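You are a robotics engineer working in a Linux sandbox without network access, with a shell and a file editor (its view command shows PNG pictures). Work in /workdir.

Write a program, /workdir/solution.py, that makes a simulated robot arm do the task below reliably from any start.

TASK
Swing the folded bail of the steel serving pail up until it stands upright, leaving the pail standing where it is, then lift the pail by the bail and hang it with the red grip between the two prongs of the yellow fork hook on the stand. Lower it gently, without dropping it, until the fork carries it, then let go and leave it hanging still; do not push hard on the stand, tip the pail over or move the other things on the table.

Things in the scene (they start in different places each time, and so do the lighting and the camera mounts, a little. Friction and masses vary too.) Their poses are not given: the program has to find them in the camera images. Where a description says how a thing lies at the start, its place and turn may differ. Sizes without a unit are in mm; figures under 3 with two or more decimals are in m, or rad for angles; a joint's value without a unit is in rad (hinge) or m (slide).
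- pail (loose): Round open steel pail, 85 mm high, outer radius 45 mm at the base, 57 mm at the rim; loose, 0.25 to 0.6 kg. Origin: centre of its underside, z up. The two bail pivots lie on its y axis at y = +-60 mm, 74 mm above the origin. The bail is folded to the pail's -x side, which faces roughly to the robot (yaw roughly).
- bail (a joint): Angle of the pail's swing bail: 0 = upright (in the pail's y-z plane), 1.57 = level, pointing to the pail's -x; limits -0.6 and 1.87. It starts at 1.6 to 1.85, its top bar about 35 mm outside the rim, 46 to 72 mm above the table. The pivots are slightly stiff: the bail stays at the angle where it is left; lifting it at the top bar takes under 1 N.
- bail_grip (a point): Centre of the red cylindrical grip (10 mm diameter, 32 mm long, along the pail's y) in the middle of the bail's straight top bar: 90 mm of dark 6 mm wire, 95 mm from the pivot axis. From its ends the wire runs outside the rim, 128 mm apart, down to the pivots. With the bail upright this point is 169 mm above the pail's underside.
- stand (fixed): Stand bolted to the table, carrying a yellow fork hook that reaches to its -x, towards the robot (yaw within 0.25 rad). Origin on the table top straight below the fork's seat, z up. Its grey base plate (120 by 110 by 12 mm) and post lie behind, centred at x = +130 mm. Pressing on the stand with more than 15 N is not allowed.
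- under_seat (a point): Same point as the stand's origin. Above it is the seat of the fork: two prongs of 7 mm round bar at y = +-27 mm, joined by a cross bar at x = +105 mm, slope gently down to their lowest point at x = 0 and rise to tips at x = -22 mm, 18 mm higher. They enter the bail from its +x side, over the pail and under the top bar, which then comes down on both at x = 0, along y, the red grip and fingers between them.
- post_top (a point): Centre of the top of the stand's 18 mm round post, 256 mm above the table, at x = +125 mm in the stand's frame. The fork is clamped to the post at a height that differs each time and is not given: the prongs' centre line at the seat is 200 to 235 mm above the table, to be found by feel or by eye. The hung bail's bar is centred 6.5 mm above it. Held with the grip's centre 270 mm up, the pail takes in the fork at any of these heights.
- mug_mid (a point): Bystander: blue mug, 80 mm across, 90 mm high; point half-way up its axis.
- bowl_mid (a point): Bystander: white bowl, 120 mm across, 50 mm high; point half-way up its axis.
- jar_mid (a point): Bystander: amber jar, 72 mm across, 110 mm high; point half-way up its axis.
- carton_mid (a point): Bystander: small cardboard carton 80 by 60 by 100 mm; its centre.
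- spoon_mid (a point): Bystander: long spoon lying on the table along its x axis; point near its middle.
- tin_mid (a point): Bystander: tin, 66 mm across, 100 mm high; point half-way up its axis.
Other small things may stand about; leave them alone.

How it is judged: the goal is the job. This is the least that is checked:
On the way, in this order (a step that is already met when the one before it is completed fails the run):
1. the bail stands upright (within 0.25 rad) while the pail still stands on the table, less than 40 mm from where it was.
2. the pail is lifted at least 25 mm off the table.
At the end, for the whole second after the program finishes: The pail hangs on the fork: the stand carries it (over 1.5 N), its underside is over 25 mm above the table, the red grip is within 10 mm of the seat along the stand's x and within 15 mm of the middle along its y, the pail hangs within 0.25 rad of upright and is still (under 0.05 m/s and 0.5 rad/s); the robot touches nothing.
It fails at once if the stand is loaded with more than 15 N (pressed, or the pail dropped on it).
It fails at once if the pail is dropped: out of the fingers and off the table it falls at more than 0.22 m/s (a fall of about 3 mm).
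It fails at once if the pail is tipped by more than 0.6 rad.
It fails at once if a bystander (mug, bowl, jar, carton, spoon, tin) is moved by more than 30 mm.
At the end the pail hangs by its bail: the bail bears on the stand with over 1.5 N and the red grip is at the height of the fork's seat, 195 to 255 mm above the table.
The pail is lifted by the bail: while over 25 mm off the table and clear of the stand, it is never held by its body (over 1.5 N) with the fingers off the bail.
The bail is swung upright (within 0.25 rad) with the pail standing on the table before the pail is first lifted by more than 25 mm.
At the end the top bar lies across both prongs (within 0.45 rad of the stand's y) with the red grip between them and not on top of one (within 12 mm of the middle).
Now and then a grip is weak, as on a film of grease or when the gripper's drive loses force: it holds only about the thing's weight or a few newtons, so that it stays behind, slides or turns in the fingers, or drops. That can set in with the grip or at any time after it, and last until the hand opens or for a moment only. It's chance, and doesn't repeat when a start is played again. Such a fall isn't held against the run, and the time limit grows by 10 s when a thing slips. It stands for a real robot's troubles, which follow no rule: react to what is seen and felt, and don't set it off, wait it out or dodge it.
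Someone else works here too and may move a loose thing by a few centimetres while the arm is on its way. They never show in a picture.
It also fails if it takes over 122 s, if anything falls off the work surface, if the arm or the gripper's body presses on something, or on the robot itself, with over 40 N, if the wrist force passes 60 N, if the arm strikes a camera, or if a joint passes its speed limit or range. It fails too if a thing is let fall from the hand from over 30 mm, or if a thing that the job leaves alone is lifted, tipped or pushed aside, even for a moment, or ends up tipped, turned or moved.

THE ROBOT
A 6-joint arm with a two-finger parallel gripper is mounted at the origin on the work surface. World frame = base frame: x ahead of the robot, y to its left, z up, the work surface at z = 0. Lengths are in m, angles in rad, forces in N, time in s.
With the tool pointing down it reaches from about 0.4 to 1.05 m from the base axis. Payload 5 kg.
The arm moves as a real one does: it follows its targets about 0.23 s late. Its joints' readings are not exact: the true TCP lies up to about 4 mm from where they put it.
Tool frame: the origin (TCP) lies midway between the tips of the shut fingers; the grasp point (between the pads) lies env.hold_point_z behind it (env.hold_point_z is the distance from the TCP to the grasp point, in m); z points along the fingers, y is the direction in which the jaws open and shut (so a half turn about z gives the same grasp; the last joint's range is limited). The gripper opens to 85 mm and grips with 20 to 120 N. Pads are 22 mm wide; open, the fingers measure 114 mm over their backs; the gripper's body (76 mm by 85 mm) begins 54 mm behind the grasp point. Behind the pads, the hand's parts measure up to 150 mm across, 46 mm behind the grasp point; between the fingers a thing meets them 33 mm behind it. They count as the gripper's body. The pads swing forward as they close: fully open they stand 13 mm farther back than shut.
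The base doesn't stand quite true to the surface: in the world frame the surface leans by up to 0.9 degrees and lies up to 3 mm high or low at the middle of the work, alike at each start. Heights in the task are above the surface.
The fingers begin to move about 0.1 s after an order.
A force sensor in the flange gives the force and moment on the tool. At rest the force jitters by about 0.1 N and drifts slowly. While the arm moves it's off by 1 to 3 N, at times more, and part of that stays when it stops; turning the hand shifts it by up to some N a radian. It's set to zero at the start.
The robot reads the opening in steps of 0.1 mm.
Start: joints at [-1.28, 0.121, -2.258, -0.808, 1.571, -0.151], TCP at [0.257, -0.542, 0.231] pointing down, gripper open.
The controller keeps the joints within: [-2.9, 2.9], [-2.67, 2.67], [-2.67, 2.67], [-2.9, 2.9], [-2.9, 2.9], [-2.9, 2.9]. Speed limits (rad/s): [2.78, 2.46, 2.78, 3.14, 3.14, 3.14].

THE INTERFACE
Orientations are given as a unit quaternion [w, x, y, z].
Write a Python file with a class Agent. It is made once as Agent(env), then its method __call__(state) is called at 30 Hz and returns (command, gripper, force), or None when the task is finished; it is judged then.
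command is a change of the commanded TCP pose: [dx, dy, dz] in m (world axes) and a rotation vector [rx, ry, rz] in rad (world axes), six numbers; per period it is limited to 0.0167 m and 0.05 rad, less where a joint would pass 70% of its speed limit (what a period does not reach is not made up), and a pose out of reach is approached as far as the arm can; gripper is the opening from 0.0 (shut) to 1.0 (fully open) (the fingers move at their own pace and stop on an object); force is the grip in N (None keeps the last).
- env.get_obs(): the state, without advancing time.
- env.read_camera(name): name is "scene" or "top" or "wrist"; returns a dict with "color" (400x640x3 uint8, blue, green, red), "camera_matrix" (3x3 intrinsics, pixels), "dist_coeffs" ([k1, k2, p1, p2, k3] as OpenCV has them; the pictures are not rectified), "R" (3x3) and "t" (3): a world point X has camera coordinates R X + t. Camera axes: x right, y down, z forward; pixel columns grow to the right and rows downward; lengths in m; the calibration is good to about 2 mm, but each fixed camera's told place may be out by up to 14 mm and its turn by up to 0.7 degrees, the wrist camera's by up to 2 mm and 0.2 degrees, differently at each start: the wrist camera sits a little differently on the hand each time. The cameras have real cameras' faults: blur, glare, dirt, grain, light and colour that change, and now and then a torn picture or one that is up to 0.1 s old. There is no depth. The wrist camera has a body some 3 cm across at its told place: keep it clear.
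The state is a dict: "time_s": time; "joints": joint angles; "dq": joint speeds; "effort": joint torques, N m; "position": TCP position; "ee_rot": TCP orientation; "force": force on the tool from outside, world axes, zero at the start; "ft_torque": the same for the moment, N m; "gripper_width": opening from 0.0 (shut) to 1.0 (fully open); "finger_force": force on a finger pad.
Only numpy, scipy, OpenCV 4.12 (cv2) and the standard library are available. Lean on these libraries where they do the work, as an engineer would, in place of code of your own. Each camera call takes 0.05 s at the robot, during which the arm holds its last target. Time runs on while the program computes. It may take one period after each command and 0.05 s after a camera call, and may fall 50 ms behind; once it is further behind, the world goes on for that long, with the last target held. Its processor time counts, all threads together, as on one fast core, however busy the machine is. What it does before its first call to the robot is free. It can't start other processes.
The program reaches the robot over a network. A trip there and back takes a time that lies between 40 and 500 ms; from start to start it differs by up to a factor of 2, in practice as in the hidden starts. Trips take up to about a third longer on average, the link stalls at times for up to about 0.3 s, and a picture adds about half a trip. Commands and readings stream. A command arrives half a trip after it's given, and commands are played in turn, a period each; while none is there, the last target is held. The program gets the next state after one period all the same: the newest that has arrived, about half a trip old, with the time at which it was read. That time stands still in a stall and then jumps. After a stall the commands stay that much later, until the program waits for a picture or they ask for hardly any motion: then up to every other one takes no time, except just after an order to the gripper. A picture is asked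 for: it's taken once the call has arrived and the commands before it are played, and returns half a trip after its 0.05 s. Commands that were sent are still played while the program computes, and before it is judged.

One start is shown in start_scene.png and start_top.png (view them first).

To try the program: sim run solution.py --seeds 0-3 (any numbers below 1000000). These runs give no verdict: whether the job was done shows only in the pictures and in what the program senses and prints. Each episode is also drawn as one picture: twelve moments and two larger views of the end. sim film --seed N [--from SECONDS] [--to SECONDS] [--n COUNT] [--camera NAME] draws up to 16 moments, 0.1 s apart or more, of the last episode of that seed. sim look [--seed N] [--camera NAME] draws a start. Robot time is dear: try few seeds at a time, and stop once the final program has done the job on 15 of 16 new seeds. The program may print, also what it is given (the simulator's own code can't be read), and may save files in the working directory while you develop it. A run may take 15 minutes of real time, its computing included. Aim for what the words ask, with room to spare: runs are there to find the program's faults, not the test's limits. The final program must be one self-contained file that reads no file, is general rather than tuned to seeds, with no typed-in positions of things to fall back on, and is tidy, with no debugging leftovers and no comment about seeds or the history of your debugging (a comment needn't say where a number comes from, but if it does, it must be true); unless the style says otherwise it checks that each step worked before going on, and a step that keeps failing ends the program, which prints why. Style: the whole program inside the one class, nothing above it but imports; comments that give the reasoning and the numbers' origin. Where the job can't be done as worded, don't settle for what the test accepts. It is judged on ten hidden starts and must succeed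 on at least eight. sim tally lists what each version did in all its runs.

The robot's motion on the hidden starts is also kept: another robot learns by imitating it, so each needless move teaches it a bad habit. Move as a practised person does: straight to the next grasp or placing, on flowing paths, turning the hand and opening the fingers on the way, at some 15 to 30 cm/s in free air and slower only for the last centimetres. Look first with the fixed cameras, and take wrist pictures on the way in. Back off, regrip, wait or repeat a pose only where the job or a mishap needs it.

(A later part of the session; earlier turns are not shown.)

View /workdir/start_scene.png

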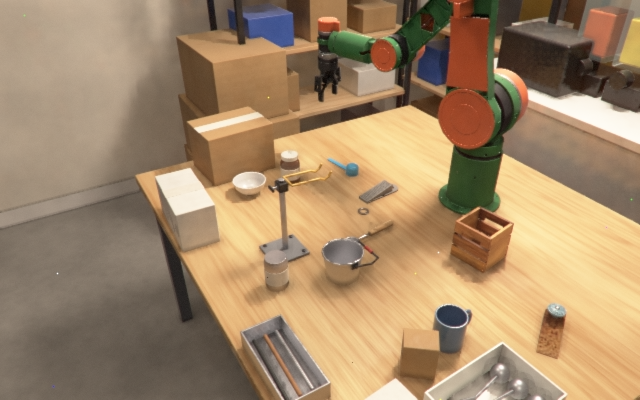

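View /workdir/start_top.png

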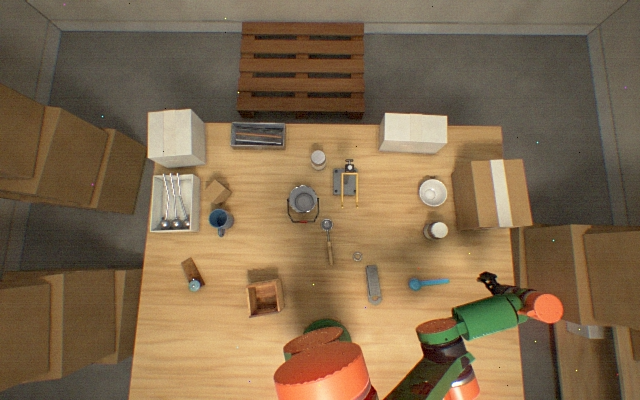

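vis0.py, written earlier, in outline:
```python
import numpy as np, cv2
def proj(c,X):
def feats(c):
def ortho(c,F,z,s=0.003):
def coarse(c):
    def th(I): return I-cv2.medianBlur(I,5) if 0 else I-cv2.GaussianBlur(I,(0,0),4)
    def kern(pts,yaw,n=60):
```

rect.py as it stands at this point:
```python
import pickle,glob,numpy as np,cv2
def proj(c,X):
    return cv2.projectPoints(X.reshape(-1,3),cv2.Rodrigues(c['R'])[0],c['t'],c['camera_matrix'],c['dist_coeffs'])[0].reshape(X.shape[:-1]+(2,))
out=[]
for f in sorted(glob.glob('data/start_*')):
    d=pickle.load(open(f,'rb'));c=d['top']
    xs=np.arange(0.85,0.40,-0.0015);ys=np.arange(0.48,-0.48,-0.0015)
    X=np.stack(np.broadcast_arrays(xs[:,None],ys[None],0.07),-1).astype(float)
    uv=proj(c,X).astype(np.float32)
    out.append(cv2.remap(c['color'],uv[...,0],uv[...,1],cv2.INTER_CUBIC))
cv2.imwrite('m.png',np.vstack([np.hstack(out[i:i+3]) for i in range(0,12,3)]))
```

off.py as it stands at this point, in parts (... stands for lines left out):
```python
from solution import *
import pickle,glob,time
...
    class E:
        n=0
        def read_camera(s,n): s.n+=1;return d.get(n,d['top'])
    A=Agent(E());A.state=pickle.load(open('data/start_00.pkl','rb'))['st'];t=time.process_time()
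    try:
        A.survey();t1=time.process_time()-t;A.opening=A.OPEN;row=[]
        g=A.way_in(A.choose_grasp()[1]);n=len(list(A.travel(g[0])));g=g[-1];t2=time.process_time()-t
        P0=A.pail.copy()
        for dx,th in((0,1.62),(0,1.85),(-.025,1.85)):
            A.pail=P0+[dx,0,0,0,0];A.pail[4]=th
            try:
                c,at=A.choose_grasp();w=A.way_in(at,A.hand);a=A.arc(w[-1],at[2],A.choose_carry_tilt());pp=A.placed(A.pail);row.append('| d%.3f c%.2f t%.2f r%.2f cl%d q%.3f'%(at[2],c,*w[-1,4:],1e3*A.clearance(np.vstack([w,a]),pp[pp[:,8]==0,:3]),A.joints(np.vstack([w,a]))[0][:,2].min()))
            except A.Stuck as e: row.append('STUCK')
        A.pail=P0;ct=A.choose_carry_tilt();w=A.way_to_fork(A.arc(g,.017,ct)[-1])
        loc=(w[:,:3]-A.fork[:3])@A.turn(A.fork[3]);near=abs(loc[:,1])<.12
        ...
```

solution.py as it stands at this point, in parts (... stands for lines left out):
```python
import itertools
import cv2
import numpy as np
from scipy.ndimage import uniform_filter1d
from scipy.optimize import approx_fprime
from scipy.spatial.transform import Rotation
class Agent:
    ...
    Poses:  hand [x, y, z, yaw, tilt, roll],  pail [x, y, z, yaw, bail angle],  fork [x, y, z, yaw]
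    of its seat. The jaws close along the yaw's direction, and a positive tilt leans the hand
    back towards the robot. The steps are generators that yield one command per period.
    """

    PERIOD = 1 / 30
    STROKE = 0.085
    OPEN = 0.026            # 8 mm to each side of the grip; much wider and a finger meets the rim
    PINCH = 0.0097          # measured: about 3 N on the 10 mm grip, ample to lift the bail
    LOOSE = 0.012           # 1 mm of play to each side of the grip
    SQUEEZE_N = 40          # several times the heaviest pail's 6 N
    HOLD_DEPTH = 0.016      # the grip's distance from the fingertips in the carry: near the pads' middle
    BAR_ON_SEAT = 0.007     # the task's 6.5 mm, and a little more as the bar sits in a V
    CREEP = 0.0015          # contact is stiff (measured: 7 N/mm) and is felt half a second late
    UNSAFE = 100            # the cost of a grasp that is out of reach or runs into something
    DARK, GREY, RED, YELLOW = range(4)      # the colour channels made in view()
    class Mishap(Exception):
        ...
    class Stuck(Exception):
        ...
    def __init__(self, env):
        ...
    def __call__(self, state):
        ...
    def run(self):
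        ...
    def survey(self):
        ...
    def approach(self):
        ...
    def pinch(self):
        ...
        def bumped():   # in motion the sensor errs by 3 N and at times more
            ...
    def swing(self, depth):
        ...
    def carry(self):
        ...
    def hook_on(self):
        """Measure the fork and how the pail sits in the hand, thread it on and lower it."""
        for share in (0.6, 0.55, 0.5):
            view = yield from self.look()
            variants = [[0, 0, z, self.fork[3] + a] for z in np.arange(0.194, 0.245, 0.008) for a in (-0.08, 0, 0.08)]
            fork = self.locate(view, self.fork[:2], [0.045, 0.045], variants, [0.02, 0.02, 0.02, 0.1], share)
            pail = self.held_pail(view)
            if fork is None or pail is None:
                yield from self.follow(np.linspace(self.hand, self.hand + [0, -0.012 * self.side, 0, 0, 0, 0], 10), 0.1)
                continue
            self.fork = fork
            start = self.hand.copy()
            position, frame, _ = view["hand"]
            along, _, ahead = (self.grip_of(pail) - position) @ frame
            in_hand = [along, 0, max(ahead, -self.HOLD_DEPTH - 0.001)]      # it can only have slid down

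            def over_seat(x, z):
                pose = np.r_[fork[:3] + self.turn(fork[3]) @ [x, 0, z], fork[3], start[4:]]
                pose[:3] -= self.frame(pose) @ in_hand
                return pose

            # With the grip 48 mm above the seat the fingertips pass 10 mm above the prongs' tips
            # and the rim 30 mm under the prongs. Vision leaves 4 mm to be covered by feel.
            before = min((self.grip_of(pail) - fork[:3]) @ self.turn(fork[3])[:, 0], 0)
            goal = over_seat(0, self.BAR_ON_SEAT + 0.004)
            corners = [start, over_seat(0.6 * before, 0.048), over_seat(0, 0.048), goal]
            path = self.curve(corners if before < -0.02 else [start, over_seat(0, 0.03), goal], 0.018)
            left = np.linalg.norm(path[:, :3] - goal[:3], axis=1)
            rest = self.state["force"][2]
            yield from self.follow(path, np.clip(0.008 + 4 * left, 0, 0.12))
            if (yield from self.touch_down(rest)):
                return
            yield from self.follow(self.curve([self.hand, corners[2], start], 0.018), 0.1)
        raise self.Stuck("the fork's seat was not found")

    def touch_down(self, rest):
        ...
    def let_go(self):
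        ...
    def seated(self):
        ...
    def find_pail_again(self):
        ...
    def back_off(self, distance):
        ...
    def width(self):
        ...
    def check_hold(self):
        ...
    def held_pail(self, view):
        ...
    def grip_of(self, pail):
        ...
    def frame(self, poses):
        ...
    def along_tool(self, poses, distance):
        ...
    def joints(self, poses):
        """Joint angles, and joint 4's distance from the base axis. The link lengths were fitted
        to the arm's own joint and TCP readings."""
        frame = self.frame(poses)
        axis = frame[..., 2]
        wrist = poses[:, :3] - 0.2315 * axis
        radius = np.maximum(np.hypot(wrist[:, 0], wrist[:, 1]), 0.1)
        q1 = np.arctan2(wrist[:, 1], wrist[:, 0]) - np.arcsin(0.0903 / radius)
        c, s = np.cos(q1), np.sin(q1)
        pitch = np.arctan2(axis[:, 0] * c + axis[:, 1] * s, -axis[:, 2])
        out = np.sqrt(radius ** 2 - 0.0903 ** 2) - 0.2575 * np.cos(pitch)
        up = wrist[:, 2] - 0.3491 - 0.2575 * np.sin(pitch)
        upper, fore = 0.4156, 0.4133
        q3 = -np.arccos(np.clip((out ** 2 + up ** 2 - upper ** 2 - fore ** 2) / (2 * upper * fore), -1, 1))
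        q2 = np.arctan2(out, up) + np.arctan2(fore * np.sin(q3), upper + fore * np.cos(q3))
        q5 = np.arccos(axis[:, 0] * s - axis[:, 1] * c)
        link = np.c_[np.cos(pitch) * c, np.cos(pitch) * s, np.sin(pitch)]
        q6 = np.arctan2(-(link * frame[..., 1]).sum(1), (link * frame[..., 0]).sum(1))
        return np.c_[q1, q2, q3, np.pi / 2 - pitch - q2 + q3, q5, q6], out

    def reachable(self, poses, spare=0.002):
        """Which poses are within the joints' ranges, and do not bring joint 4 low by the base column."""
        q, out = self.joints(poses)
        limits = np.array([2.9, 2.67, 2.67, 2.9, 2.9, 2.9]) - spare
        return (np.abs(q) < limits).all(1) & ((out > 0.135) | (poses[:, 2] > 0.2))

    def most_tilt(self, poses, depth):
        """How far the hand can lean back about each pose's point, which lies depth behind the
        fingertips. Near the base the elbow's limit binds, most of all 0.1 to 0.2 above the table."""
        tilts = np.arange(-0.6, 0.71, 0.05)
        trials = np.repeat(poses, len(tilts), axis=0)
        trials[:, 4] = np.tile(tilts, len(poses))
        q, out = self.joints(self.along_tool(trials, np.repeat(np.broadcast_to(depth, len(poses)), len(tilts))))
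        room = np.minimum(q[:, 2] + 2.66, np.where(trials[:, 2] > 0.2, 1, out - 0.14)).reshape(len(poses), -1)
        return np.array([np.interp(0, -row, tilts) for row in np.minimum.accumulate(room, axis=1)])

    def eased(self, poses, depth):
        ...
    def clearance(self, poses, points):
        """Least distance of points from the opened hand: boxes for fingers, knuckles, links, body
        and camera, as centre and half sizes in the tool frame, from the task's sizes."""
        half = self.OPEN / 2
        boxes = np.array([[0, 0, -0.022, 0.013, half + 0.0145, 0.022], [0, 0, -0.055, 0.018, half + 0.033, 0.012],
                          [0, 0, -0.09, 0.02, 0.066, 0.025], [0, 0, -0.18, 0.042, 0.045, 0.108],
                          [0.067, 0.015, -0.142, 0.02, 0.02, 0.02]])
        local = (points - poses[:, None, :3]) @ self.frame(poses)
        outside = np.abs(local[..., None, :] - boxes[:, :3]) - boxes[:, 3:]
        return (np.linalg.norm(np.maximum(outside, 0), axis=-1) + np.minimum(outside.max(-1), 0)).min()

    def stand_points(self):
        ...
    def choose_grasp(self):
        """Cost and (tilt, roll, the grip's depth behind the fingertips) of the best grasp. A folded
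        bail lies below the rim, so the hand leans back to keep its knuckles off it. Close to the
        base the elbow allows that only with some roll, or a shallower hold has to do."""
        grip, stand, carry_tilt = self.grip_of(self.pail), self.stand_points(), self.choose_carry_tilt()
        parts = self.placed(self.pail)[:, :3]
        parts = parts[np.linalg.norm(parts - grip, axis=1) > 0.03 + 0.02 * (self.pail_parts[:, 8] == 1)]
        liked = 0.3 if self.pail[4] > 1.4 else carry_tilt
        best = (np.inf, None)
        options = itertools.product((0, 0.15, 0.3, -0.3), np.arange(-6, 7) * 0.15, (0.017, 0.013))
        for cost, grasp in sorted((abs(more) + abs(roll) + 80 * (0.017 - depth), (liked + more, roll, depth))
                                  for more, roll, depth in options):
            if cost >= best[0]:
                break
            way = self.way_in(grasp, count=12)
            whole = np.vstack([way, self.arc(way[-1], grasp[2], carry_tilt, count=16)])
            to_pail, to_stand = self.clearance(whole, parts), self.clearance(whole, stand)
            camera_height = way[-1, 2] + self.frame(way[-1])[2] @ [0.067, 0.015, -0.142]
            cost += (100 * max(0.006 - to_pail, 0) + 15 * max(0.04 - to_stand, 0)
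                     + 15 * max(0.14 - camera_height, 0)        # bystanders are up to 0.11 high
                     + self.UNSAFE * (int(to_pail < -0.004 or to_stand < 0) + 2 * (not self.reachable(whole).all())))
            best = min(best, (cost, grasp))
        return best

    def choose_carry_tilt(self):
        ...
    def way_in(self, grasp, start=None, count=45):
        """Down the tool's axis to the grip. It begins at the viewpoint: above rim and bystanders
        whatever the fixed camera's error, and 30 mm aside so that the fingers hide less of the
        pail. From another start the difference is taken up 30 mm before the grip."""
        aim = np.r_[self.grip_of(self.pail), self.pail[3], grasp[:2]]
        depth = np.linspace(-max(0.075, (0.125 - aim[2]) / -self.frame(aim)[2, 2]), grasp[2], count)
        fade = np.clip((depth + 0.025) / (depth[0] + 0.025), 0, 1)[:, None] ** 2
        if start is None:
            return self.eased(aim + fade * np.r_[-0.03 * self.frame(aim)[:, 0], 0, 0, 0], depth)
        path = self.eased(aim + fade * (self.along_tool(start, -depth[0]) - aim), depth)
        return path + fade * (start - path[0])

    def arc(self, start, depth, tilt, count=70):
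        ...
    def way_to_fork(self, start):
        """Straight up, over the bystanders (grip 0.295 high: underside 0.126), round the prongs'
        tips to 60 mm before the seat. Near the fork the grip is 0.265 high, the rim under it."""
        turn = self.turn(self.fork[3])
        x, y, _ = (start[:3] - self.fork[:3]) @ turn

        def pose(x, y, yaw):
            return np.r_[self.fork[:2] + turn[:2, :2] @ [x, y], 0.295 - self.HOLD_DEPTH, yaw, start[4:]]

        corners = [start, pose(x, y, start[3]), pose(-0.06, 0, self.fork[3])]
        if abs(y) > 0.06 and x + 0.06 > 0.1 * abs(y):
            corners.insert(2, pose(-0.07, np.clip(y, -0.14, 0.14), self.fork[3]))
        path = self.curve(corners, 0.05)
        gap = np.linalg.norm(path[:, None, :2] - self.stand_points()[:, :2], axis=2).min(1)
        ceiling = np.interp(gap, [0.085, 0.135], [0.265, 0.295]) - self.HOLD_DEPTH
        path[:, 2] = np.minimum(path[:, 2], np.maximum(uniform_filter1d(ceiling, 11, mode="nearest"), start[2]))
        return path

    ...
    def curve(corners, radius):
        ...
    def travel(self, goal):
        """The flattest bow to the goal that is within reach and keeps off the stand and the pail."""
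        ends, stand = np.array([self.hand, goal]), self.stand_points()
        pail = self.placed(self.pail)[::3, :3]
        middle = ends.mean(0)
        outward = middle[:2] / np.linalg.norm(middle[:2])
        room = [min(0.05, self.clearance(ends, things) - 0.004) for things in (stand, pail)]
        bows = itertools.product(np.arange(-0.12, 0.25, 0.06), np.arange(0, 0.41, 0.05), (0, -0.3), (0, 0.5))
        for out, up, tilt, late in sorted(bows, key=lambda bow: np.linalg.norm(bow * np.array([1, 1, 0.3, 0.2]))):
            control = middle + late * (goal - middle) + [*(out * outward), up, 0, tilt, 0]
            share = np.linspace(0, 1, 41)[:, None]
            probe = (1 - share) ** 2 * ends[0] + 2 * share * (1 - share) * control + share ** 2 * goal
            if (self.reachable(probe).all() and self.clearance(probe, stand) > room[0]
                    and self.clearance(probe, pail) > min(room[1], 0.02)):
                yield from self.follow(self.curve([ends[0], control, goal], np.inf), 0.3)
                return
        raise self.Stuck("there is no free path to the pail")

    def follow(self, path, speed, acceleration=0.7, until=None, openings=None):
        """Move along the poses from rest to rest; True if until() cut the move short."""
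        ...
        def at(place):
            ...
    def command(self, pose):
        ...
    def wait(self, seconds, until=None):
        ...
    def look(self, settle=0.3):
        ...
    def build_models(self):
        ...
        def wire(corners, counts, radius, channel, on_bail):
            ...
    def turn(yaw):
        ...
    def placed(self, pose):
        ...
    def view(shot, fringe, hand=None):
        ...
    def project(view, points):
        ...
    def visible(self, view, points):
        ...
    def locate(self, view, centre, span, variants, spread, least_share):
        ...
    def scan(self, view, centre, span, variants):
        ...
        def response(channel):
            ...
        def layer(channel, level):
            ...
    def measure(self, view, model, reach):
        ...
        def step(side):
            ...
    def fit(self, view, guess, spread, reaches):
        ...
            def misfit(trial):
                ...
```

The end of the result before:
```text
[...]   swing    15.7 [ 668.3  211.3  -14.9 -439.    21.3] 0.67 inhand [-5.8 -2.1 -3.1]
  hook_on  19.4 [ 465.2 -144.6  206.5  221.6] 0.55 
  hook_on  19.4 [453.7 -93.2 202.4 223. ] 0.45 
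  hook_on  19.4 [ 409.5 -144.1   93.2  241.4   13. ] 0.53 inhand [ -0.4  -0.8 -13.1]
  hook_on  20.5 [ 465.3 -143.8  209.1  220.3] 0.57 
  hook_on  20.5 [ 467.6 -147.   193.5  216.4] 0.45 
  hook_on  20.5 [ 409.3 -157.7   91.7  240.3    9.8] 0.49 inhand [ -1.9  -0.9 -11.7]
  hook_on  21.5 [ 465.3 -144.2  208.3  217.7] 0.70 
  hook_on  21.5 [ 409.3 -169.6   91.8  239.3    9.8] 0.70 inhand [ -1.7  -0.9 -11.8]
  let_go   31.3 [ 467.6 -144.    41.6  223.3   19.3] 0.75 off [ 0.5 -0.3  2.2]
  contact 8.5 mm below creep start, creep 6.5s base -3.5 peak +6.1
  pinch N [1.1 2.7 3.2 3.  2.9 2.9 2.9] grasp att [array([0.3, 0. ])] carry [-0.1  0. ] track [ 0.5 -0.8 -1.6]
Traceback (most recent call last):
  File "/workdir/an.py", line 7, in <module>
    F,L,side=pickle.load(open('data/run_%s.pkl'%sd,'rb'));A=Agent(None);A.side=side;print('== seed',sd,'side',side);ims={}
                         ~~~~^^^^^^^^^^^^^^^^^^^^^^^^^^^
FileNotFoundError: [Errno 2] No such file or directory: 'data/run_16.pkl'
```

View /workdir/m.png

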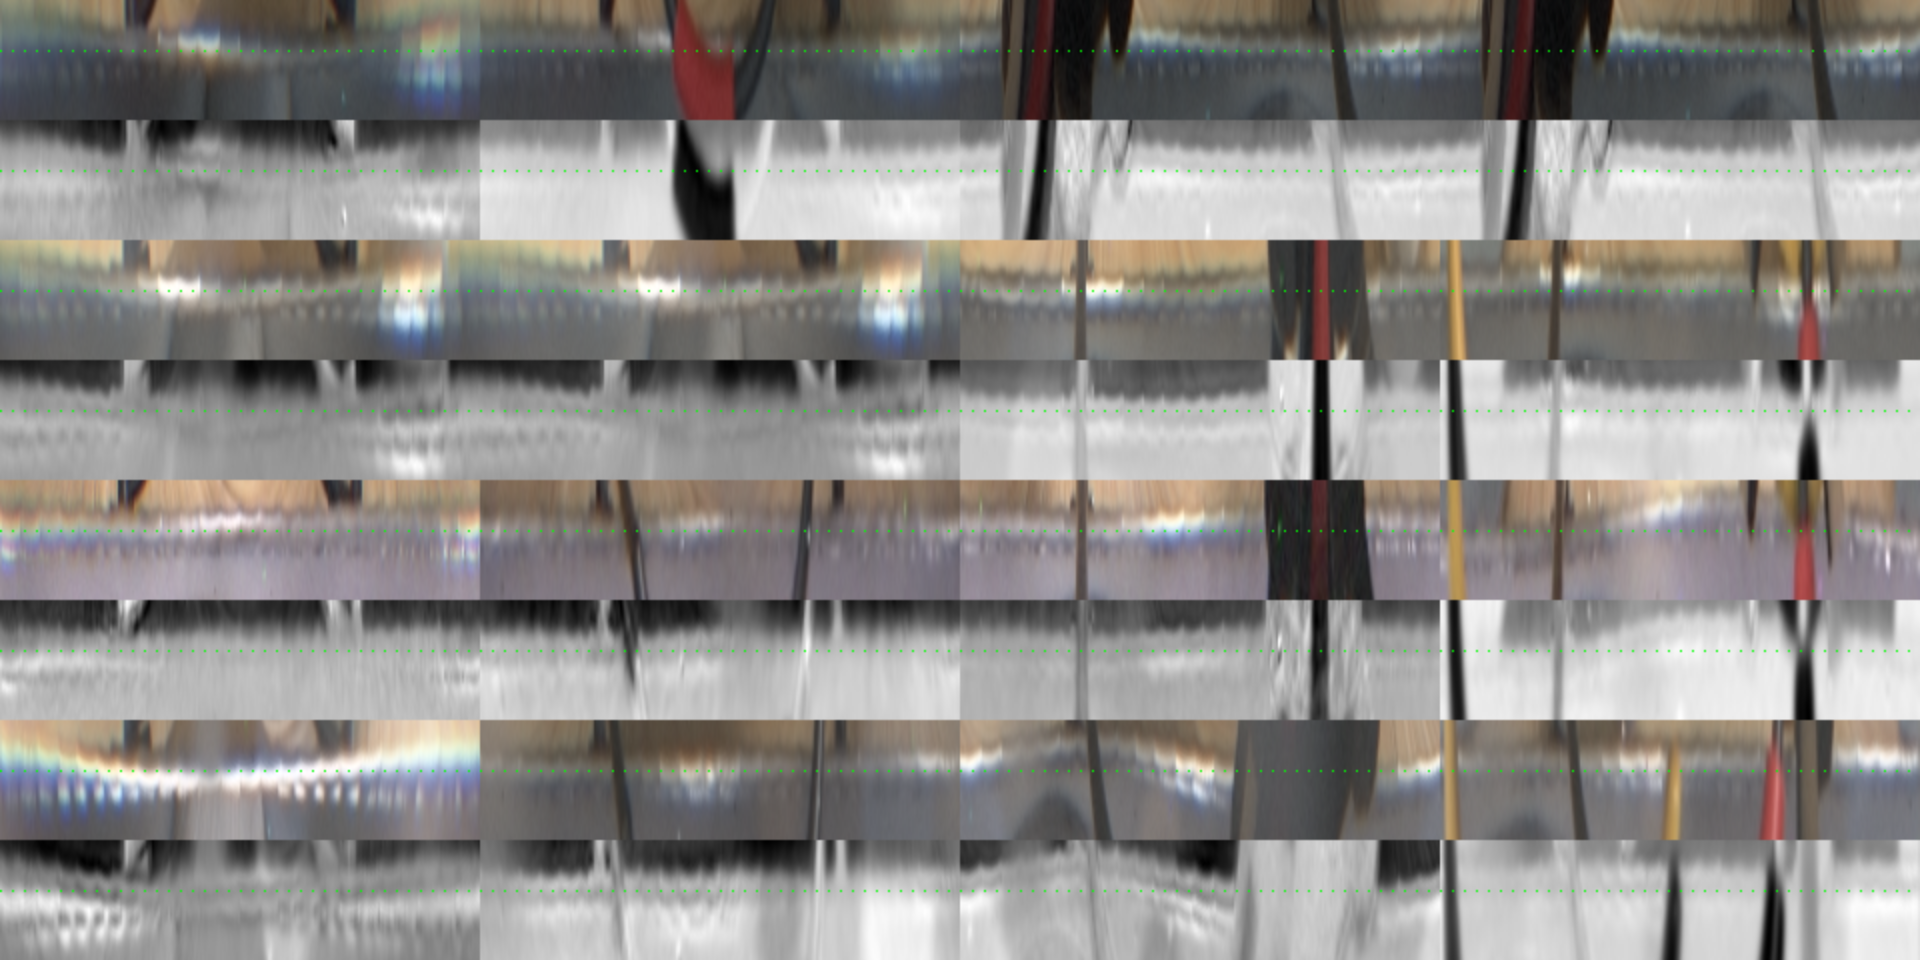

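```bash
cd /workdir; python3 -c "
import cv2,numpy as np
cv2.imwrite('m.png',np.hstack([cv2.imread('pics/film_66_28.png')[450:],cv2.imread('pics/film_66_16.png')[450:]]))"; sim film --seed 16 --from 4.2 --to 5.7 --n 8 --camera wrist; cp $(ls -t pics/part_* | head -1) m2.png
```

View /workdir/m.png

View /workdir/m2.png

```text
picture: /workdir/pics/part_2_16.png
```

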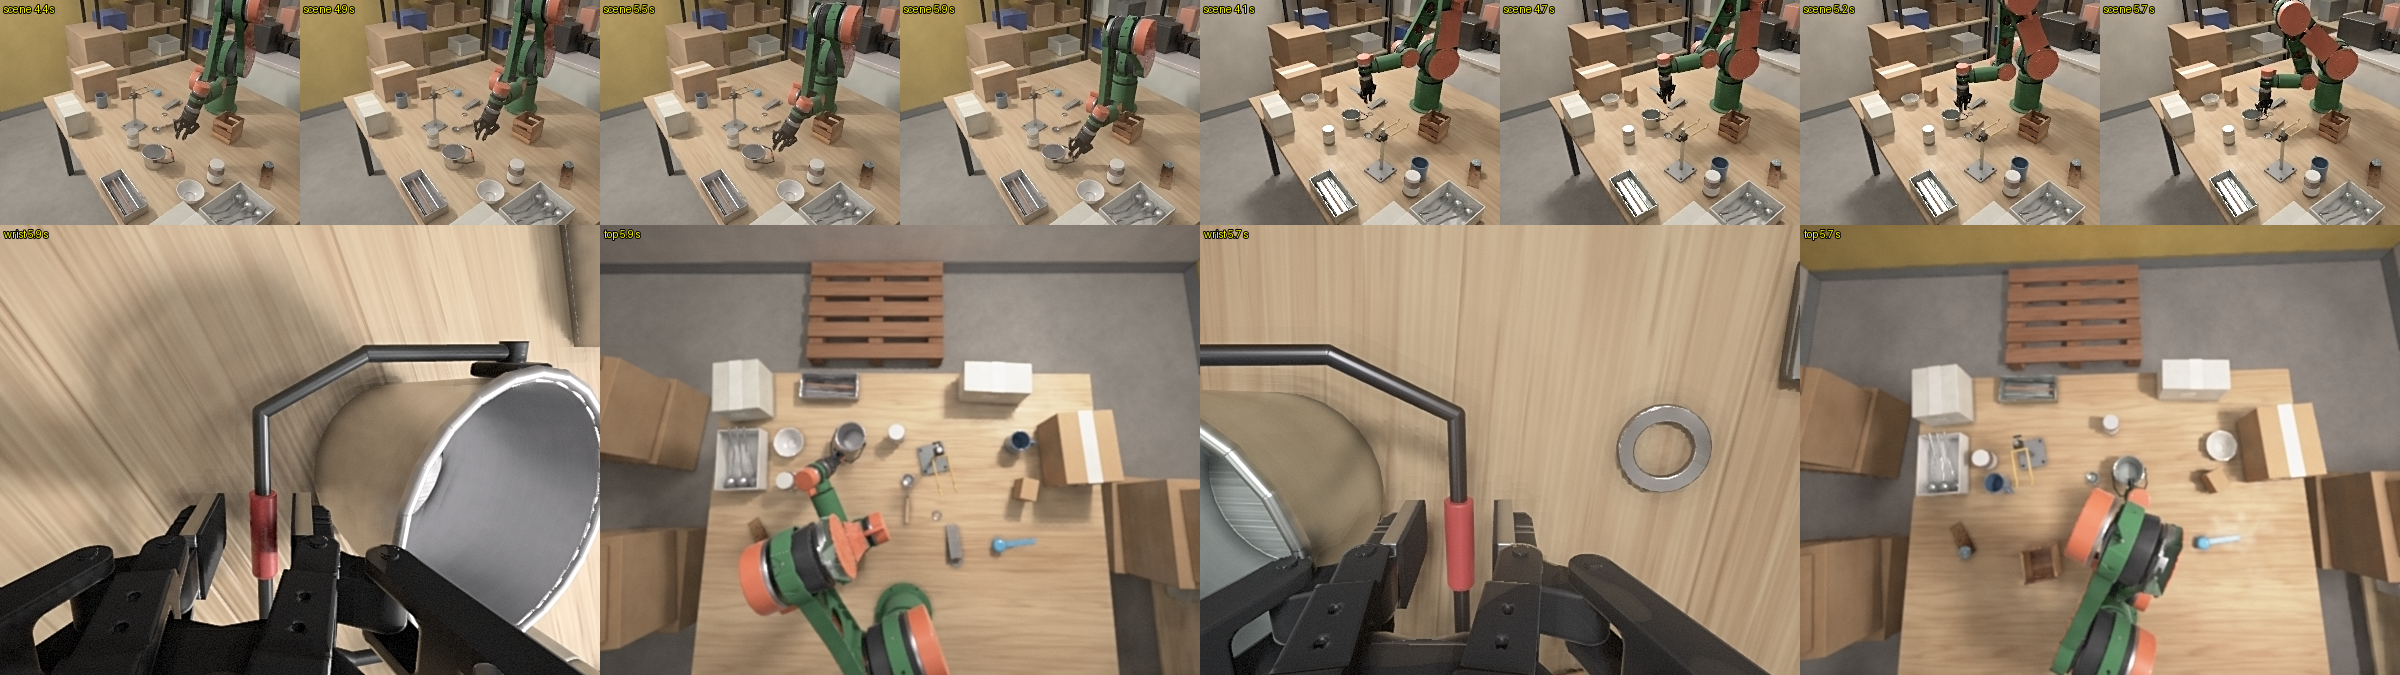

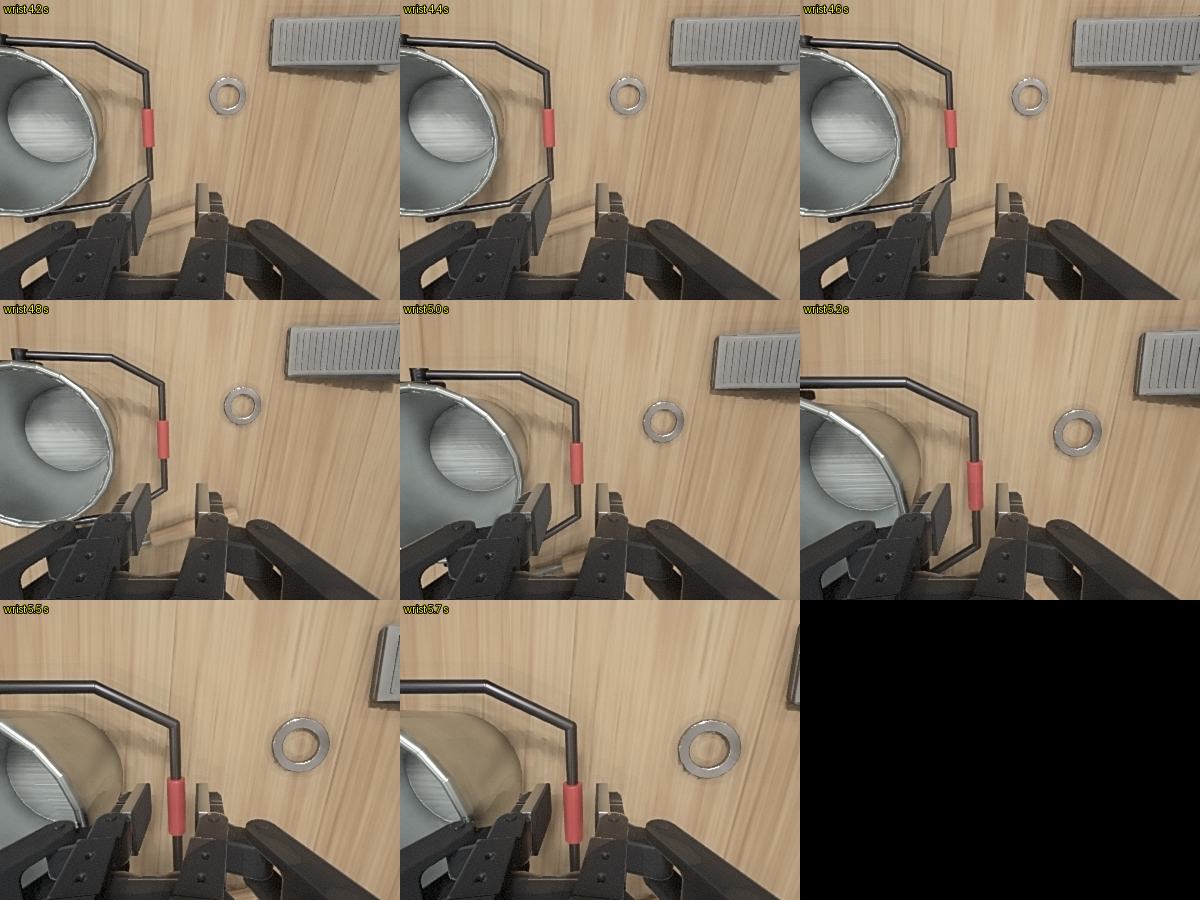

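```bash
cd /workdir; cat > exp3.py <<'E'

_B=Agent
class Agent(_B):
    def run(s):
        np.set_printoptions(precision=1,suppress=True,linewidth=220)
        s.survey();yield from s.approach();P=s.pail.copy();s.opening=.026
        for out,b0 in((.034,.036),(.028,.030),(.023,.024),(.0195,.016)):
            T=s.turn(P[3]);top=np.r_[P[:3]+T@[.057+.013+out,0,.12],P[3],0,0]
            h=top.copy();h[:3]-=s.frame(h)[:,0]*.03+T[:,0]*.05;h[2]=.14
            yield from s.follow(s.curve([s.hand,s.hand+[0,0,.03,0,0,0],h],.02),.25)
            v=yield from s.look();P,sh=s.fit(v,P,[.01,.01,.005,.1,.1],(10,5,3,3))
            T=s.turn(P[3]);top=np.r_[P[:3]+T@[.057+.013+out,0,.12],P[3],0,0];low=top.copy();low[2]=P[2]+.084-b0
            yield from s.follow(s.curve([s.hand,top,low],.01),.08);yield from s.wait(.7)
            q0=s.state['ft_torque'].copy();f0=s.state['force'].copy();F=s.frame(s.hand)
            for i in range(260):
                yield s.command(s.hand-[0,0,.003/30,0,0,0])
                if np.linalg.norm(s.state['ft_torque']-q0)>.05 or s.state['force'][2]-f0[2]>3: break
            print(out,'%.2f'%sh,'rim centre in tool',(P[:3]+T@[.057,0,.084]-s.state['position'])@F*1e3,s.state['force']-f0,(s.state['ft_torque']-q0)@F*100,i)
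            yield from s.follow(np.linspace(s.hand,top,20),.1)
E
cat solution.py exp3.py > probe3.py; sim run probe3.py --seeds 1
cat > rect.py <<'E'
import pickle,numpy as np,cv2
from vis0 import proj
out=[]
for i in (1,12,16,19,33,34):
    c=pickle.load(open('data/start_%02d.pkl'%i,'rb'))['top']
    xs=np.arange(0.65,0.2,-0.001);ys=np.arange(0.5,0.05,-0.001)
    X=np.stack(np.broadcast_arrays(xs[:,None],ys[None],0.105),-1).astype(float)
    I=cv2.remap(c['color'],proj(c,X).astype(np.float32),None,cv2.INTER_CUBIC);I[50::100,::4]=(0,255,0);I[::4,::100]=(0,255,0);out.append(I[:450,:450])
cv2.imwrite('m.png',np.vstack([np.hstack(out[i:i+3]) for i in (0,3)]))
E
python3 rect.py
```

View /workdir/m.png

```text
seed 1: ran (52.6 s, 0.06 s of it while the program computed)
  peaks (forces smoothed over 0.04 s; joint_speed as a share of its limit): {'wrist_N': 9.56, 'joint_speed': 0.25}
  printed:
    0.034 0.94 rim centre in tool [ -0.2  47.  -55.3] [0.8 1.  0.3] [ 5.8 -0.6 -0. ] 208
    0.028 0.94 rim centre in tool [ -0.1  41.  -43.8] [0.6 1.  2.1] [-5.6  1.  -0.3] 153
    0.023 0.91 rim centre in tool [ -0.1  36.  -41.5] [ 0.1 -0.1  1.4] [-7.2 -1.9  0.2] 190
    0.0195 0.94 rim centre in tool [ -0.1  32.5 -39.6] [ 0.7 -1.1  1.9] [-9.1 -1.  -0.9] 251
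seed 1 drawn, picture: /workdir/pics/film_67_1.png
1 run
```

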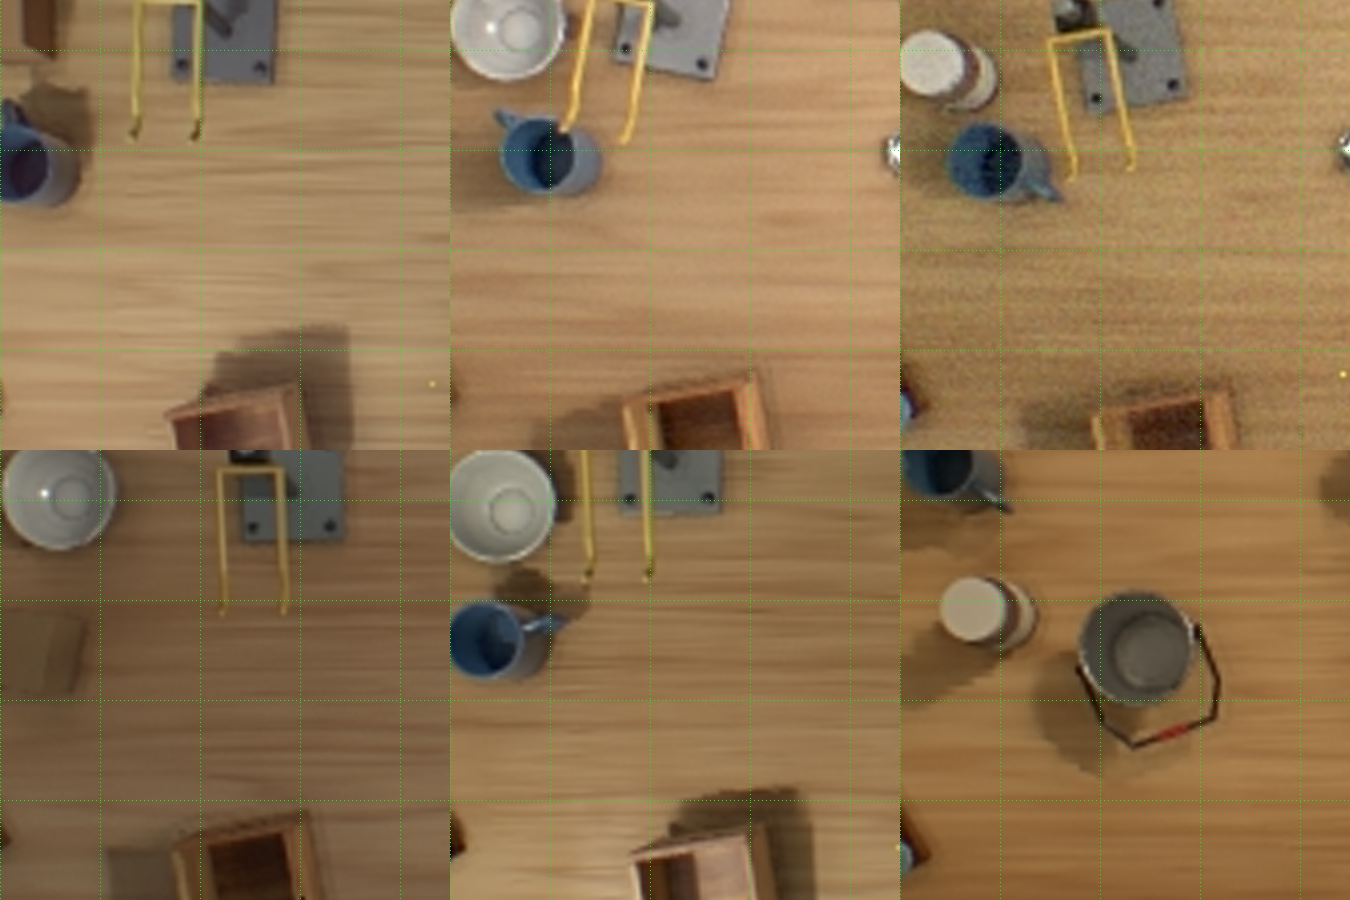

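```bash
cd /workdir; python3 - <<'E'
exec(open('ed.py').read())
rep("OPEN = 0.026            # 8 mm to each","OPEN = 0.024            # 7 mm to each")
cut('''        """Least distance of points''',"        local =",'''        """Least distance of points from the opened hand: boxes for fingers, knuckles (two steps),
        links, body and camera, as centre and half sizes in the tool frame. The first three are
        where the rim's centre line was felt to touch; the others follow the task's sizes."""
        half = self.OPEN / 2
        boxes = np.array([[0, 0, -0.022, 0.014, half + 0.017, 0.022], [0, 0, -0.049, 0.018, half + 0.023, 0.01],
                          [0, 0, -0.057, 0.018, half + 0.034, 0.014], [0, 0, -0.09, 0.02, 0.066, 0.025],
                          [0, 0, -0.18, 0.042, 0.045, 0.108], [0.067, 0.015, -0.142, 0.02, 0.02, 0.02]])
''')
rep('''"""Joint angles, and joint 4's distance from the base axis. The link lengths were fitted
        to the arm's own joint and TCP readings."""''','''"""Joint angles, and the room left to joint 4's hub, which swings down and in as the hand leans
        back. The link lengths were fitted to the arm's own joint and TCP readings."""''')
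rep("        return np.c_[q1, q2, q3, np.pi / 2 - pitch - q2 + q3, q5, q6], out",'''        # The hub touches 0.11 m tall things at a height of about 0.16; low down it nears the base column.
        room = np.minimum(up + 0.3491 - 0.175, np.maximum(out - 0.135, up - 0.05))
        return np.c_[q1, q2, q3, np.pi / 2 - pitch - q2 + q3, q5, q6], room''')
rep('''"""Which poses are within the joints' ranges, and do not bring joint 4 low by the base column."""
        q, out =''','''"""Which poses are within the joints' ranges and leave room for the hub."""
        q, room =''')
rep("((out > 0.135) | (poses[:, 2] > 0.2))","(room > spare - 0.005)")
rep("q, out = self.joints(self.along","q, room = self.joints(self.along")
rep("np.minimum(q[:, 2] + 2.66, np.where(trials[:, 2] > 0.2, 1, out - 0.14))","np.minimum(q[:, 2] + 2.66, room)")
rep("100 * max(0.006 - to_pail, 0)","200 * max(0.005 - to_pail, 0)")
rep("to_pail < -0.004","to_pail < 0.0015")
rep("(0.017, 0.013))","(0.017, 0.013, 0.010))")
rep("80 * (0.017 - depth)","60 * (0.017 - depth)")
rep("0.265, 0.295","0.268, 0.295");rep("0.265 high","0.268 high")
cut("        bows = itertools","        raise self.Stuck(\"there is no",'''        share = np.linspace(0, 1, 41)[:, None]
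        bows = itertools.product(np.arange(-0.12, 0.25, 0.06), np.arange(0, 0.41, 0.05), (0, 0.6))
        for out, up, late in sorted(bows, key=lambda bow: np.linalg.norm(bow * np.array([1, 1, 0.2]))):
            control = middle + late * (goal - middle) + [*(out * outward), up, 0, 0, 0]
            probe = (1 - share) ** 2 * ends[0] + 2 * share * (1 - share) * control + share ** 2 * goal
            if (self.reachable(probe).all() and self.clearance(probe, stand) > room[0]
                    and self.clearance(probe, pail) > min(room[1], 0.02)):
                yield from self.follow(self.curve([ends[0], control, goal], np.inf), 0.3)
                return
''')
rep('''            # With the grip 48 mm above the seat the fingertips pass 10 mm above the prongs' tips
            # and the rim 30 mm under the prongs. Vision''','''            # With the grip 58 mm above the seat the fingertips pass 20 mm above the prongs' tips
            # and the rim 20 mm under the prongs. Vision''')
rep("over_seat(0.6 * before, 0.048), over_seat(0, 0.048)","over_seat(0.6 * before, 0.058), over_seat(0, 0.058)")
rep("goal], 0.018)","goal], 0.025)")
rep("            return self.eased(aim + fade * np.r_[-0.03 * self.frame(aim)[:, 0], 0, 0, 0], depth)","            return self.eased(aim + fade * np.r_[-0.03 * self.frame(aim)[:, 0], 0, 0, 0], depth) - fade * [0, 0, 0, 0, 0.06, 0]")
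save()
s=open('wrap.py').read()
rep("            s.tag=n;","            s.dump();s.tag=n;")
rep("    def fit(s","""    def dump(s):
        import pickle;pickle.dump((s.fits,s.log,s.side),open('data/r_%d.pkl'%s.id,'wb'))
    def choose_grasp(s):
        r=super().choose_grasp()
        if s.tag=='pinch': print('grasp',round(r[0],2),np.round(r[1],3),'data/r_%d.pkl'%s.id,flush=True)
        return r
    def fit(s""")
open('wrap.py','w').write(s)
E
sed -i 's/A.clearance(np.vstack(\[w,a\]),pp\[pp\[:,8\]==0,:3\])/round(A.clearance(np.vstack([w,a]),pp[pp[:,8]==0,:3]),3)/; s/(0,1.62),(0,1.85),(-.025,1.85)/(0,1.72),(0,1.85),(-.025,1.8)/' off.py
OMP_NUM_THREADS=1 python3 off.py
```

```text
00 1 1 [0.3 0. ] ct 0.12 True xmax -0.06 T 3.4 | d0.017 c0.14 t0.30 r0.00 cl4 q-2.498 | d0.017 c0.21 t0.37 r0.00 cl5 q-2.498 | d0.017 c0.00 t0.30 r0.00 cl5 q-2.498 0.09 0.14
01 1 -1 [0.3 0. ] ct 0.15 True xmax -0.06 T 1.9 | d0.017 c0.14 t0.30 r0.00 cl4 q-2.539 | d0.017 c0.15 t0.45 r0.00 cl5 q-2.539 | d0.017 c0.00 t0.30 r0.00 cl5 q-2.539 0.08 0.1
02 1 1 [0.3 0. ] ct 0.15 True xmax -0.06 T 3.1 | d0.017 c0.14 t0.30 r0.00 cl4 q-2.518 | d0.013 c0.24 t0.30 r0.00 cl6 q-2.518 | d0.017 c0.00 t0.30 r0.00 cl5 q-2.518 0.07 0.1
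03 1 -1 [0.3 0. ] ct 0.14 True xmax -0.06 T 2.0 | d0.017 c0.14 t0.30 r0.00 cl4 q-2.522 | d0.017 c0.15 t0.41 r0.00 cl5 q-2.523 | d0.017 c0.00 t0.30 r0.00 cl5 q-2.522 0.07 0.09
04 1 1 [0.3 0. ] ct 0.15 True xmax -0.06 T 3.5 | d0.017 c0.14 t0.30 r0.00 cl4 q-2.509 | d0.017 c0.15 t0.39 r0.00 cl5 q-2.509 | d0.017 c0.00 t0.30 r0.00 cl5 q-2.509 0.07 0.11
05 1 -1 [0.3 0. ] ct 0.15 True xmax -0.06 T 2.2 | d0.017 c0.14 t0.30 r0.00 cl4 q-2.661 | d0.013 c0.24 t0.30 r0.00 cl6 q-2.661 | d0.017 c0.00 t0.30 r0.00 cl5 q-2.661 0.07 0.09
data/start_06.pkl there is no free path to the pail
07 1 -1 [0.3 0. ] ct 0.15 True xmax -0.06 T 2.5 | d0.017 c0.14 t0.30 r0.00 cl4 q-2.661 | d0.013 c0.24 t0.30 r0.00 cl6 q-2.661 | d0.017 c0.00 t0.30 r0.00 cl5 q-2.661 0.07 0.09
08 1 1 [0.3 0. ] ct 0.15 True xmax -0.06 T 3.0 | d0.017 c0.14 t0.30 r0.00 cl4 q-2.661 | d0.013 c0.24 t0.30 r0.00 cl6 q-2.659 | d0.017 c0.00 t0.30 r0.00 cl5 q-2.661 0.07 0.1
09 1 -1 [0.3 0. ] ct 0.15 True xmax -0.06 T 2.3 | d0.017 c0.14 t0.30 r0.00 cl4 q-2.387 | d0.013 c0.24 t0.30 r0.00 cl6 q-2.387 | d0.017 c0.00 t0.30 r0.00 cl5 q-2.392 0.08 0.1
10 1 1 [0.38 0.  ] ct 0.13 True xmax -0.06 T 3.1 | d0.017 c0.14 t0.30 r0.00 cl4 q-2.661 | d0.013 c0.24 t0.30 r0.00 cl6 q-2.659 | d0.017 c0.00 t0.30 r0.00 cl5 q-2.661 0.1 0.14
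11 1 1 [0.3 0. ] ct 0.15 True xmax -0.054 T 3.6 | d0.017 c0.14 t0.30 r0.00 cl4 q-2.607 | d0.013 c0.24 t0.30 r0.00 cl6 q-2.607 | d0.017 c0.00 t0.30 r0.00 cl5 q-2.607 0.07 0.11
12 1 -1 [0.3 0. ] ct 0.15 True xmax -0.06 T 2.5 | d0.017 c0.14 t0.30 r0.00 cl4 q-2.544 | d0.013 c0.24 t0.30 r0.00 cl6 q-2.544 | d0.017 c0.00 t0.30 r0.00 cl5 q-2.555 0.08 0.1
13 1 -1 [0.3 0. ] ct 0.15 True xmax -0.06 T 2.4 | d0.017 c0.14 t0.30 r0.00 cl4 q-2.568 | d0.013 c0.24 t0.30 r0.00 cl6 q-2.568 | d0.017 c0.00 t0.30 r0.00 cl5 q-2.577 0.08 0.1
14 1 -1 [0.3 0. ] ct 0.15 True xmax -0.05 T 2.1 | d0.017 c0.14 t0.30 r0.00 cl4 q-2.660 | d0.017 c0.15 t0.45 r0.00 cl5 q-2.660 | d0.017 c0.00 t0.30 r0.00 cl5 q-2.660 0.08 0.1
15 1 1 [0.3 0. ] ct 0.15 True xmax -0.06 T 3.0 | d0.017 c0.14 t0.30 r0.00 cl4 q-2.644 | d0.013 c0.24 t0.30 r0.00 cl6 q-2.643 | d0.017 c0.00 t0.30 r0.00 cl5 q-2.661 0.07 0.11
16 1 1 [0.27 0.6 ] ct 0.15 True xmax -0.051 T 2.7 | d0.013 c0.92 t0.27 r0.60 cl5 q-2.660 | d0.010 c1.47 t0.30 r0.60 cl3 q-2.660 | d0.010 c101.76 t0.16 r0.60 cl1 q-2.660 0.96 1.35
17 1 1 [ 0.3 -0.3] ct 0.1 True xmax -0.06 T 3.0 | d0.017 c0.30 t0.30 r-0.30 cl5 q-2.660 | d0.017 c0.45 t0.45 r-0.30 cl5 q-2.660 | d0.017 c1.09 t0.45 r-0.60 cl3 q-2.660 0.12 0.17
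18 1 -1 [0.3 0. ] ct 0.15 True xmax -0.06 T 2.2 | d0.017 c0.14 t0.30 r0.00 cl4 q-2.609 | d0.013 c0.24 t0.30 r0.00 cl6 q-2.609 | d0.017 c0.00 t0.30 r0.00 cl5 q-2.630 0.08 0.1
19 1 -1 [0.3 0. ] ct 0.09 True xmax -0.06 T 2.4 | d0.017 c0.15 t0.30 r0.00 cl4 q-2.639 | d0.013 c0.24 t0.30 r0.00 cl6 q-2.639 | d0.017 c0.00 t0.30 r0.00 cl4 q-2.655 0.08 0.1
20 1 -1 [0.3 0. ] ct 0.15 True xmax -0.053 T 2.1 | d0.017 c0.14 t0.30 r0.00 cl4 q-2.661 | d0.013 c0.24 t0.30 r0.00 cl6 q-2.661 | d0.017 c0.00 t0.30 r0.00 cl5 q-2.661 0.08 0.1
21 1 1 [0.3 0. ] ct 0.15 True xmax -0.06 T 3.5 | d0.017 c0.14 t0.30 r0.00 cl4 q-2.452 | d0.017 c0.23 t0.37 r0.00 cl5 q-2.452 | d0.017 c0.00 t0.30 r0.00 cl5 q-2.452 0.08 0.11
22 1 -1 [0.3 0. ] ct 0.14 True xmax -0.06 T 2.3 | d0.017 c0.14 t0.30 r0.00 cl4 q-2.557 | d0.017 c0.15 t0.40 r0.00 cl5 q-2.558 | d0.017 c0.00 t0.30 r0.00 cl5 q-2.558 0.08 0.1
23 1 1 [0.3 0. ] ct 0.15 True xmax -0.06 T 3.1 | d0.017 c0.14 t0.30 r0.00 cl4 q-2.661 | d0.013 c0.24 t0.30 r0.00 cl6 q-2.661 | d0.017 c0.00 t0.30 r0.00 cl6 q-2.661 0.08 0.11
24 1 -1 [0.3 0. ] ct 0.11 True xmax -0.06 T 2.5 | d0.017 c0.14 t0.30 r0.00 cl4 q-2.575 | d0.013 c0.24 t0.30 r0.00 cl6 q-2.575 | d0.017 c0.00 t0.30 r0.00 cl4 q-2.580 0.08 0.1
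25 1 1 [0.3 0. ] ct 0.13 True xmax -0.06 T 2.8 | d0.017 c0.14 t0.30 r0.00 cl4 q-2.661 | d0.013 c0.24 t0.30 r0.00 cl6 q-2.661 | d0.017 c0.22 t0.30 r-0.15 cl5 q-2.661 0.08 0.1
26 1 1 [0.3 0. ] ct 0.09 True xmax -0.05 T 3.3 | d0.017 c0.15 t0.30 r0.00 cl4 q-2.661 | d0.013 c0.24 t0.30 r0.00 cl6 q-2.661 | d0.017 c0.00 t0.30 r0.00 cl5 q-2.661 0.08 0.11
27 1 -1 [0.3 0. ] ct 0.12 True xmax -0.06 T 2.4 | d0.017 c0.14 t0.30 r0.00 cl4 q-2.648 | d0.013 c0.24 t0.30 r0.00 cl6 q-2.645 | d0.017 c0.00 t0.30 r0.00 cl4 q-2.661 0.08 0.1
28 1 1 [0.3 0. ] ct -0.09 True xmax -0.06 T 3.6 | d0.017 c0.15 t0.30 r0.00 cl4 q-2.367 | d0.017 c0.15 t0.40 r0.00 cl5 q-2.367 | d0.017 c0.00 t0.30 r0.00 cl5 q-2.367 0.08 0.13
29 1 1 [0.3 0. ] ct 0.09 True xmax -0.06 T 3.7 | d0.017 c0.14 t0.30 r0.00 cl4 q-2.654 | d0.013 c0.24 t0.30 r0.00 cl6 q-2.654 | d0.017 c0.00 t0.30 r0.00 cl4 q-2.654 0.08 0.12
30 1 1 [0.3 0. ] ct 0.15 True xmax -0.06 T 3.6 | d0.017 c0.14 t0.30 r0.00 cl4 q-2.610 | d0.013 c0.24 t0.30 r0.00 cl6 q-2.610 | d0.017 c0.00 t0.30 r0.00 cl5 q-2.612 0.07 0.13
31 1 -1 [0.16 0.  ] ct 0.15 True xmax -0.06 T 2.3 | d0.017 c0.00 t0.16 r0.00 cl5 q-2.661 | d0.017 c0.18 t0.36 r0.00 cl4 q-2.662 | d0.010 c1.19 t0.23 r0.45 cl4 q-2.660 0.08 0.1
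32 1 -1 [0.3 0. ] ct 0.15 True xmax -0.049 T 2.4 | d0.017 c0.14 t0.30 r0.00 cl4 q-2.661 | d0.013 c0.24 t0.30 r0.00 cl6 q-2.661 | d0.017 c0.00 t0.29 r0.00 cl6 q-2.662 0.08 0.1
33 1 -1 [0.3 0. ] ct 0.15 True xmax -0.06 T 2.3 | d0.017 c0.14 t0.30 r0.00 cl4 q-2.562 | d0.013 c0.24 t0.30 r0.00 cl6 q-2.562 | d0.017 c0.00 t0.30 r0.00 cl5 q-2.570 0.08 0.1
34 1 1 [ 0.3  -0.45] ct 0.15 True xmax -0.05 T 3.3 | d0.017 c0.45 t0.30 r-0.45 cl5 q-2.666 | d0.010 c1.06 t0.36 r-0.45 cl6 q-2.661 | d0.017 c1.65 t0.45 r-0.75 cl3 q-2.661 0.28 0.4
35 1 -1 [0.3 0. ] ct 0.15 True xmax -0.06 T 2.1 | d0.017 c0.14 t0.30 r0.00 cl4 q-2.640 | d0.017 c0.15 t0.45 r0.00 cl5 q-2.660 | d0.017 c0.00 t0.30 r0.00 cl5 q-2.660 0.08 0.1
36 1 1 [0.3 0. ] ct 0.15 True xmax -0.06 T 3.1 | d0.017 c0.14 t0.30 r0.00 cl4 q-2.661 | d0.013 c0.24 t0.30 r0.00 cl6 q-2.661 | d0.017 c0.00 t0.30 r0.00 cl5 q-2.661 0.08 0.1
37 1 -1 [0.3 0. ] ct 0.15 True xmax -0.06 T 2.1 | d0.017 c0.14 t0.30 r0.00 cl4 q-2.434 | d0.013 c0.24 t0.30 r0.00 cl6 q-2.434 | d0.017 c0.00 t0.30 r0.00 cl5 q-2.438 0.08 0.11
38 1 1 [0.3 0. ] ct 0.15 True xmax -0.06 T 2.8 | d0.017 c0.14 t0.30 r0.00 cl4 q-2.661 | d0.013 c0.24 t0.30 r0.00 cl6 q-2.661 | d0.017 c0.00 t0.30 r0.00 cl4 q-2.661 0.07 0.1
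39 1 -1 [0.3 0. ] ct 0.15 True xmax -0.06 T 2.0 | d0.017 c0.14 t0.30 r0.00 cl4 q-2.505 | d0.013 c0.24 t0.30 r0.00 cl6 q-2.505 | d0.017 c0.00 t0.30 r0.00 cl5 q-2.512 0.08 0.1
40 1 -1 [0.3 0. ] ct 0.09 True xmax -0.06 T 2.0 | d0.017 c0.15 t0.30 r0.00 cl4 q-2.651 | d0.013 c0.24 t0.30 r0.00 cl6 q-2.650 | d0.017 c0.00 t0.30 r0.00 cl4 q-2.661 0.08 0.1
41 1 1 [0.3 0. ] ct 0.15 True xmax -0.06 T 2.9 | d0.017 c0.14 t0.30 r0.00 cl4 q-2.474 | d0.013 c0.24 t0.30 r0.00 cl6 q-2.474 | d0.017 c0.00 t0.30 r0.00 cl5 q-2.484 0.08 0.1
42 1 1 [0.3 0. ] ct -0.08 True xmax -0.06 T 3.5 | d0.017 c0.15 t0.30 r0.00 cl4 q-2.471 | d0.013 c0.24 t0.30 r0.00 cl6 q-2.471 | d0.017 c0.00 t0.30 r0.00 cl5 q-2.486 0.08 0.16
43 1 1 [0.3 0. ] ct 0.12 True xmax -0.06 T 3.2 | d0.017 c0.14 t0.30 r0.00 cl4 q-2.602 | d0.013 c0.24 t0.30 r0.00 cl6 q-2.602 | d0.017 c0.00 t0.30 r0.00 cl5 q-2.617 0.08 0.14
44 1 1 [0.3 0. ] ct 0.15 True xmax -0.06 T 3.5 | d0.017 c0.14 t0.30 r0.00 cl4 q-2.661 | d0.013 c0.24 t0.30 r0.00 cl6 q-2.661 | d0.017 c0.00 t0.30 r0.00 cl5 q-2.661 0.08 0.11
45 1 1 [0.3 0. ] ct 0.03 True xmax -0.06 T 3.7 | d0.017 c0.15 t0.30 r0.00 cl4 q-2.637 | d0.013 c0.24 t0.30 r0.00 cl6 q-2.637 | d0.017 c0.00 t0.30 r0.00 cl4 q-2.642 0.08 0.13
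46 1 1 [0.3 0. ] ct 0.15 True xmax -0.06 T 3.1 | d0.017 c0.14 t0.30 r0.00 cl4 q-2.661 | d0.013 c0.24 t0.30 r0.00 cl6 q-2.661 | d0.017 c0.01 t0.30 r0.00 cl5 q-2.661 0.08 0.11
47 1 1 [0.21 0.  ] ct 0.12 True xmax -0.06 T 2.9 | d0.017 c0.00 t0.22 r0.00 cl6 q-2.661 | d0.013 c0.24 t0.30 r0.00 cl5 q-2.661 | d0.013 c0.54 t0.30 r-0.30 cl6 q-2.660 0.08 0.11
```

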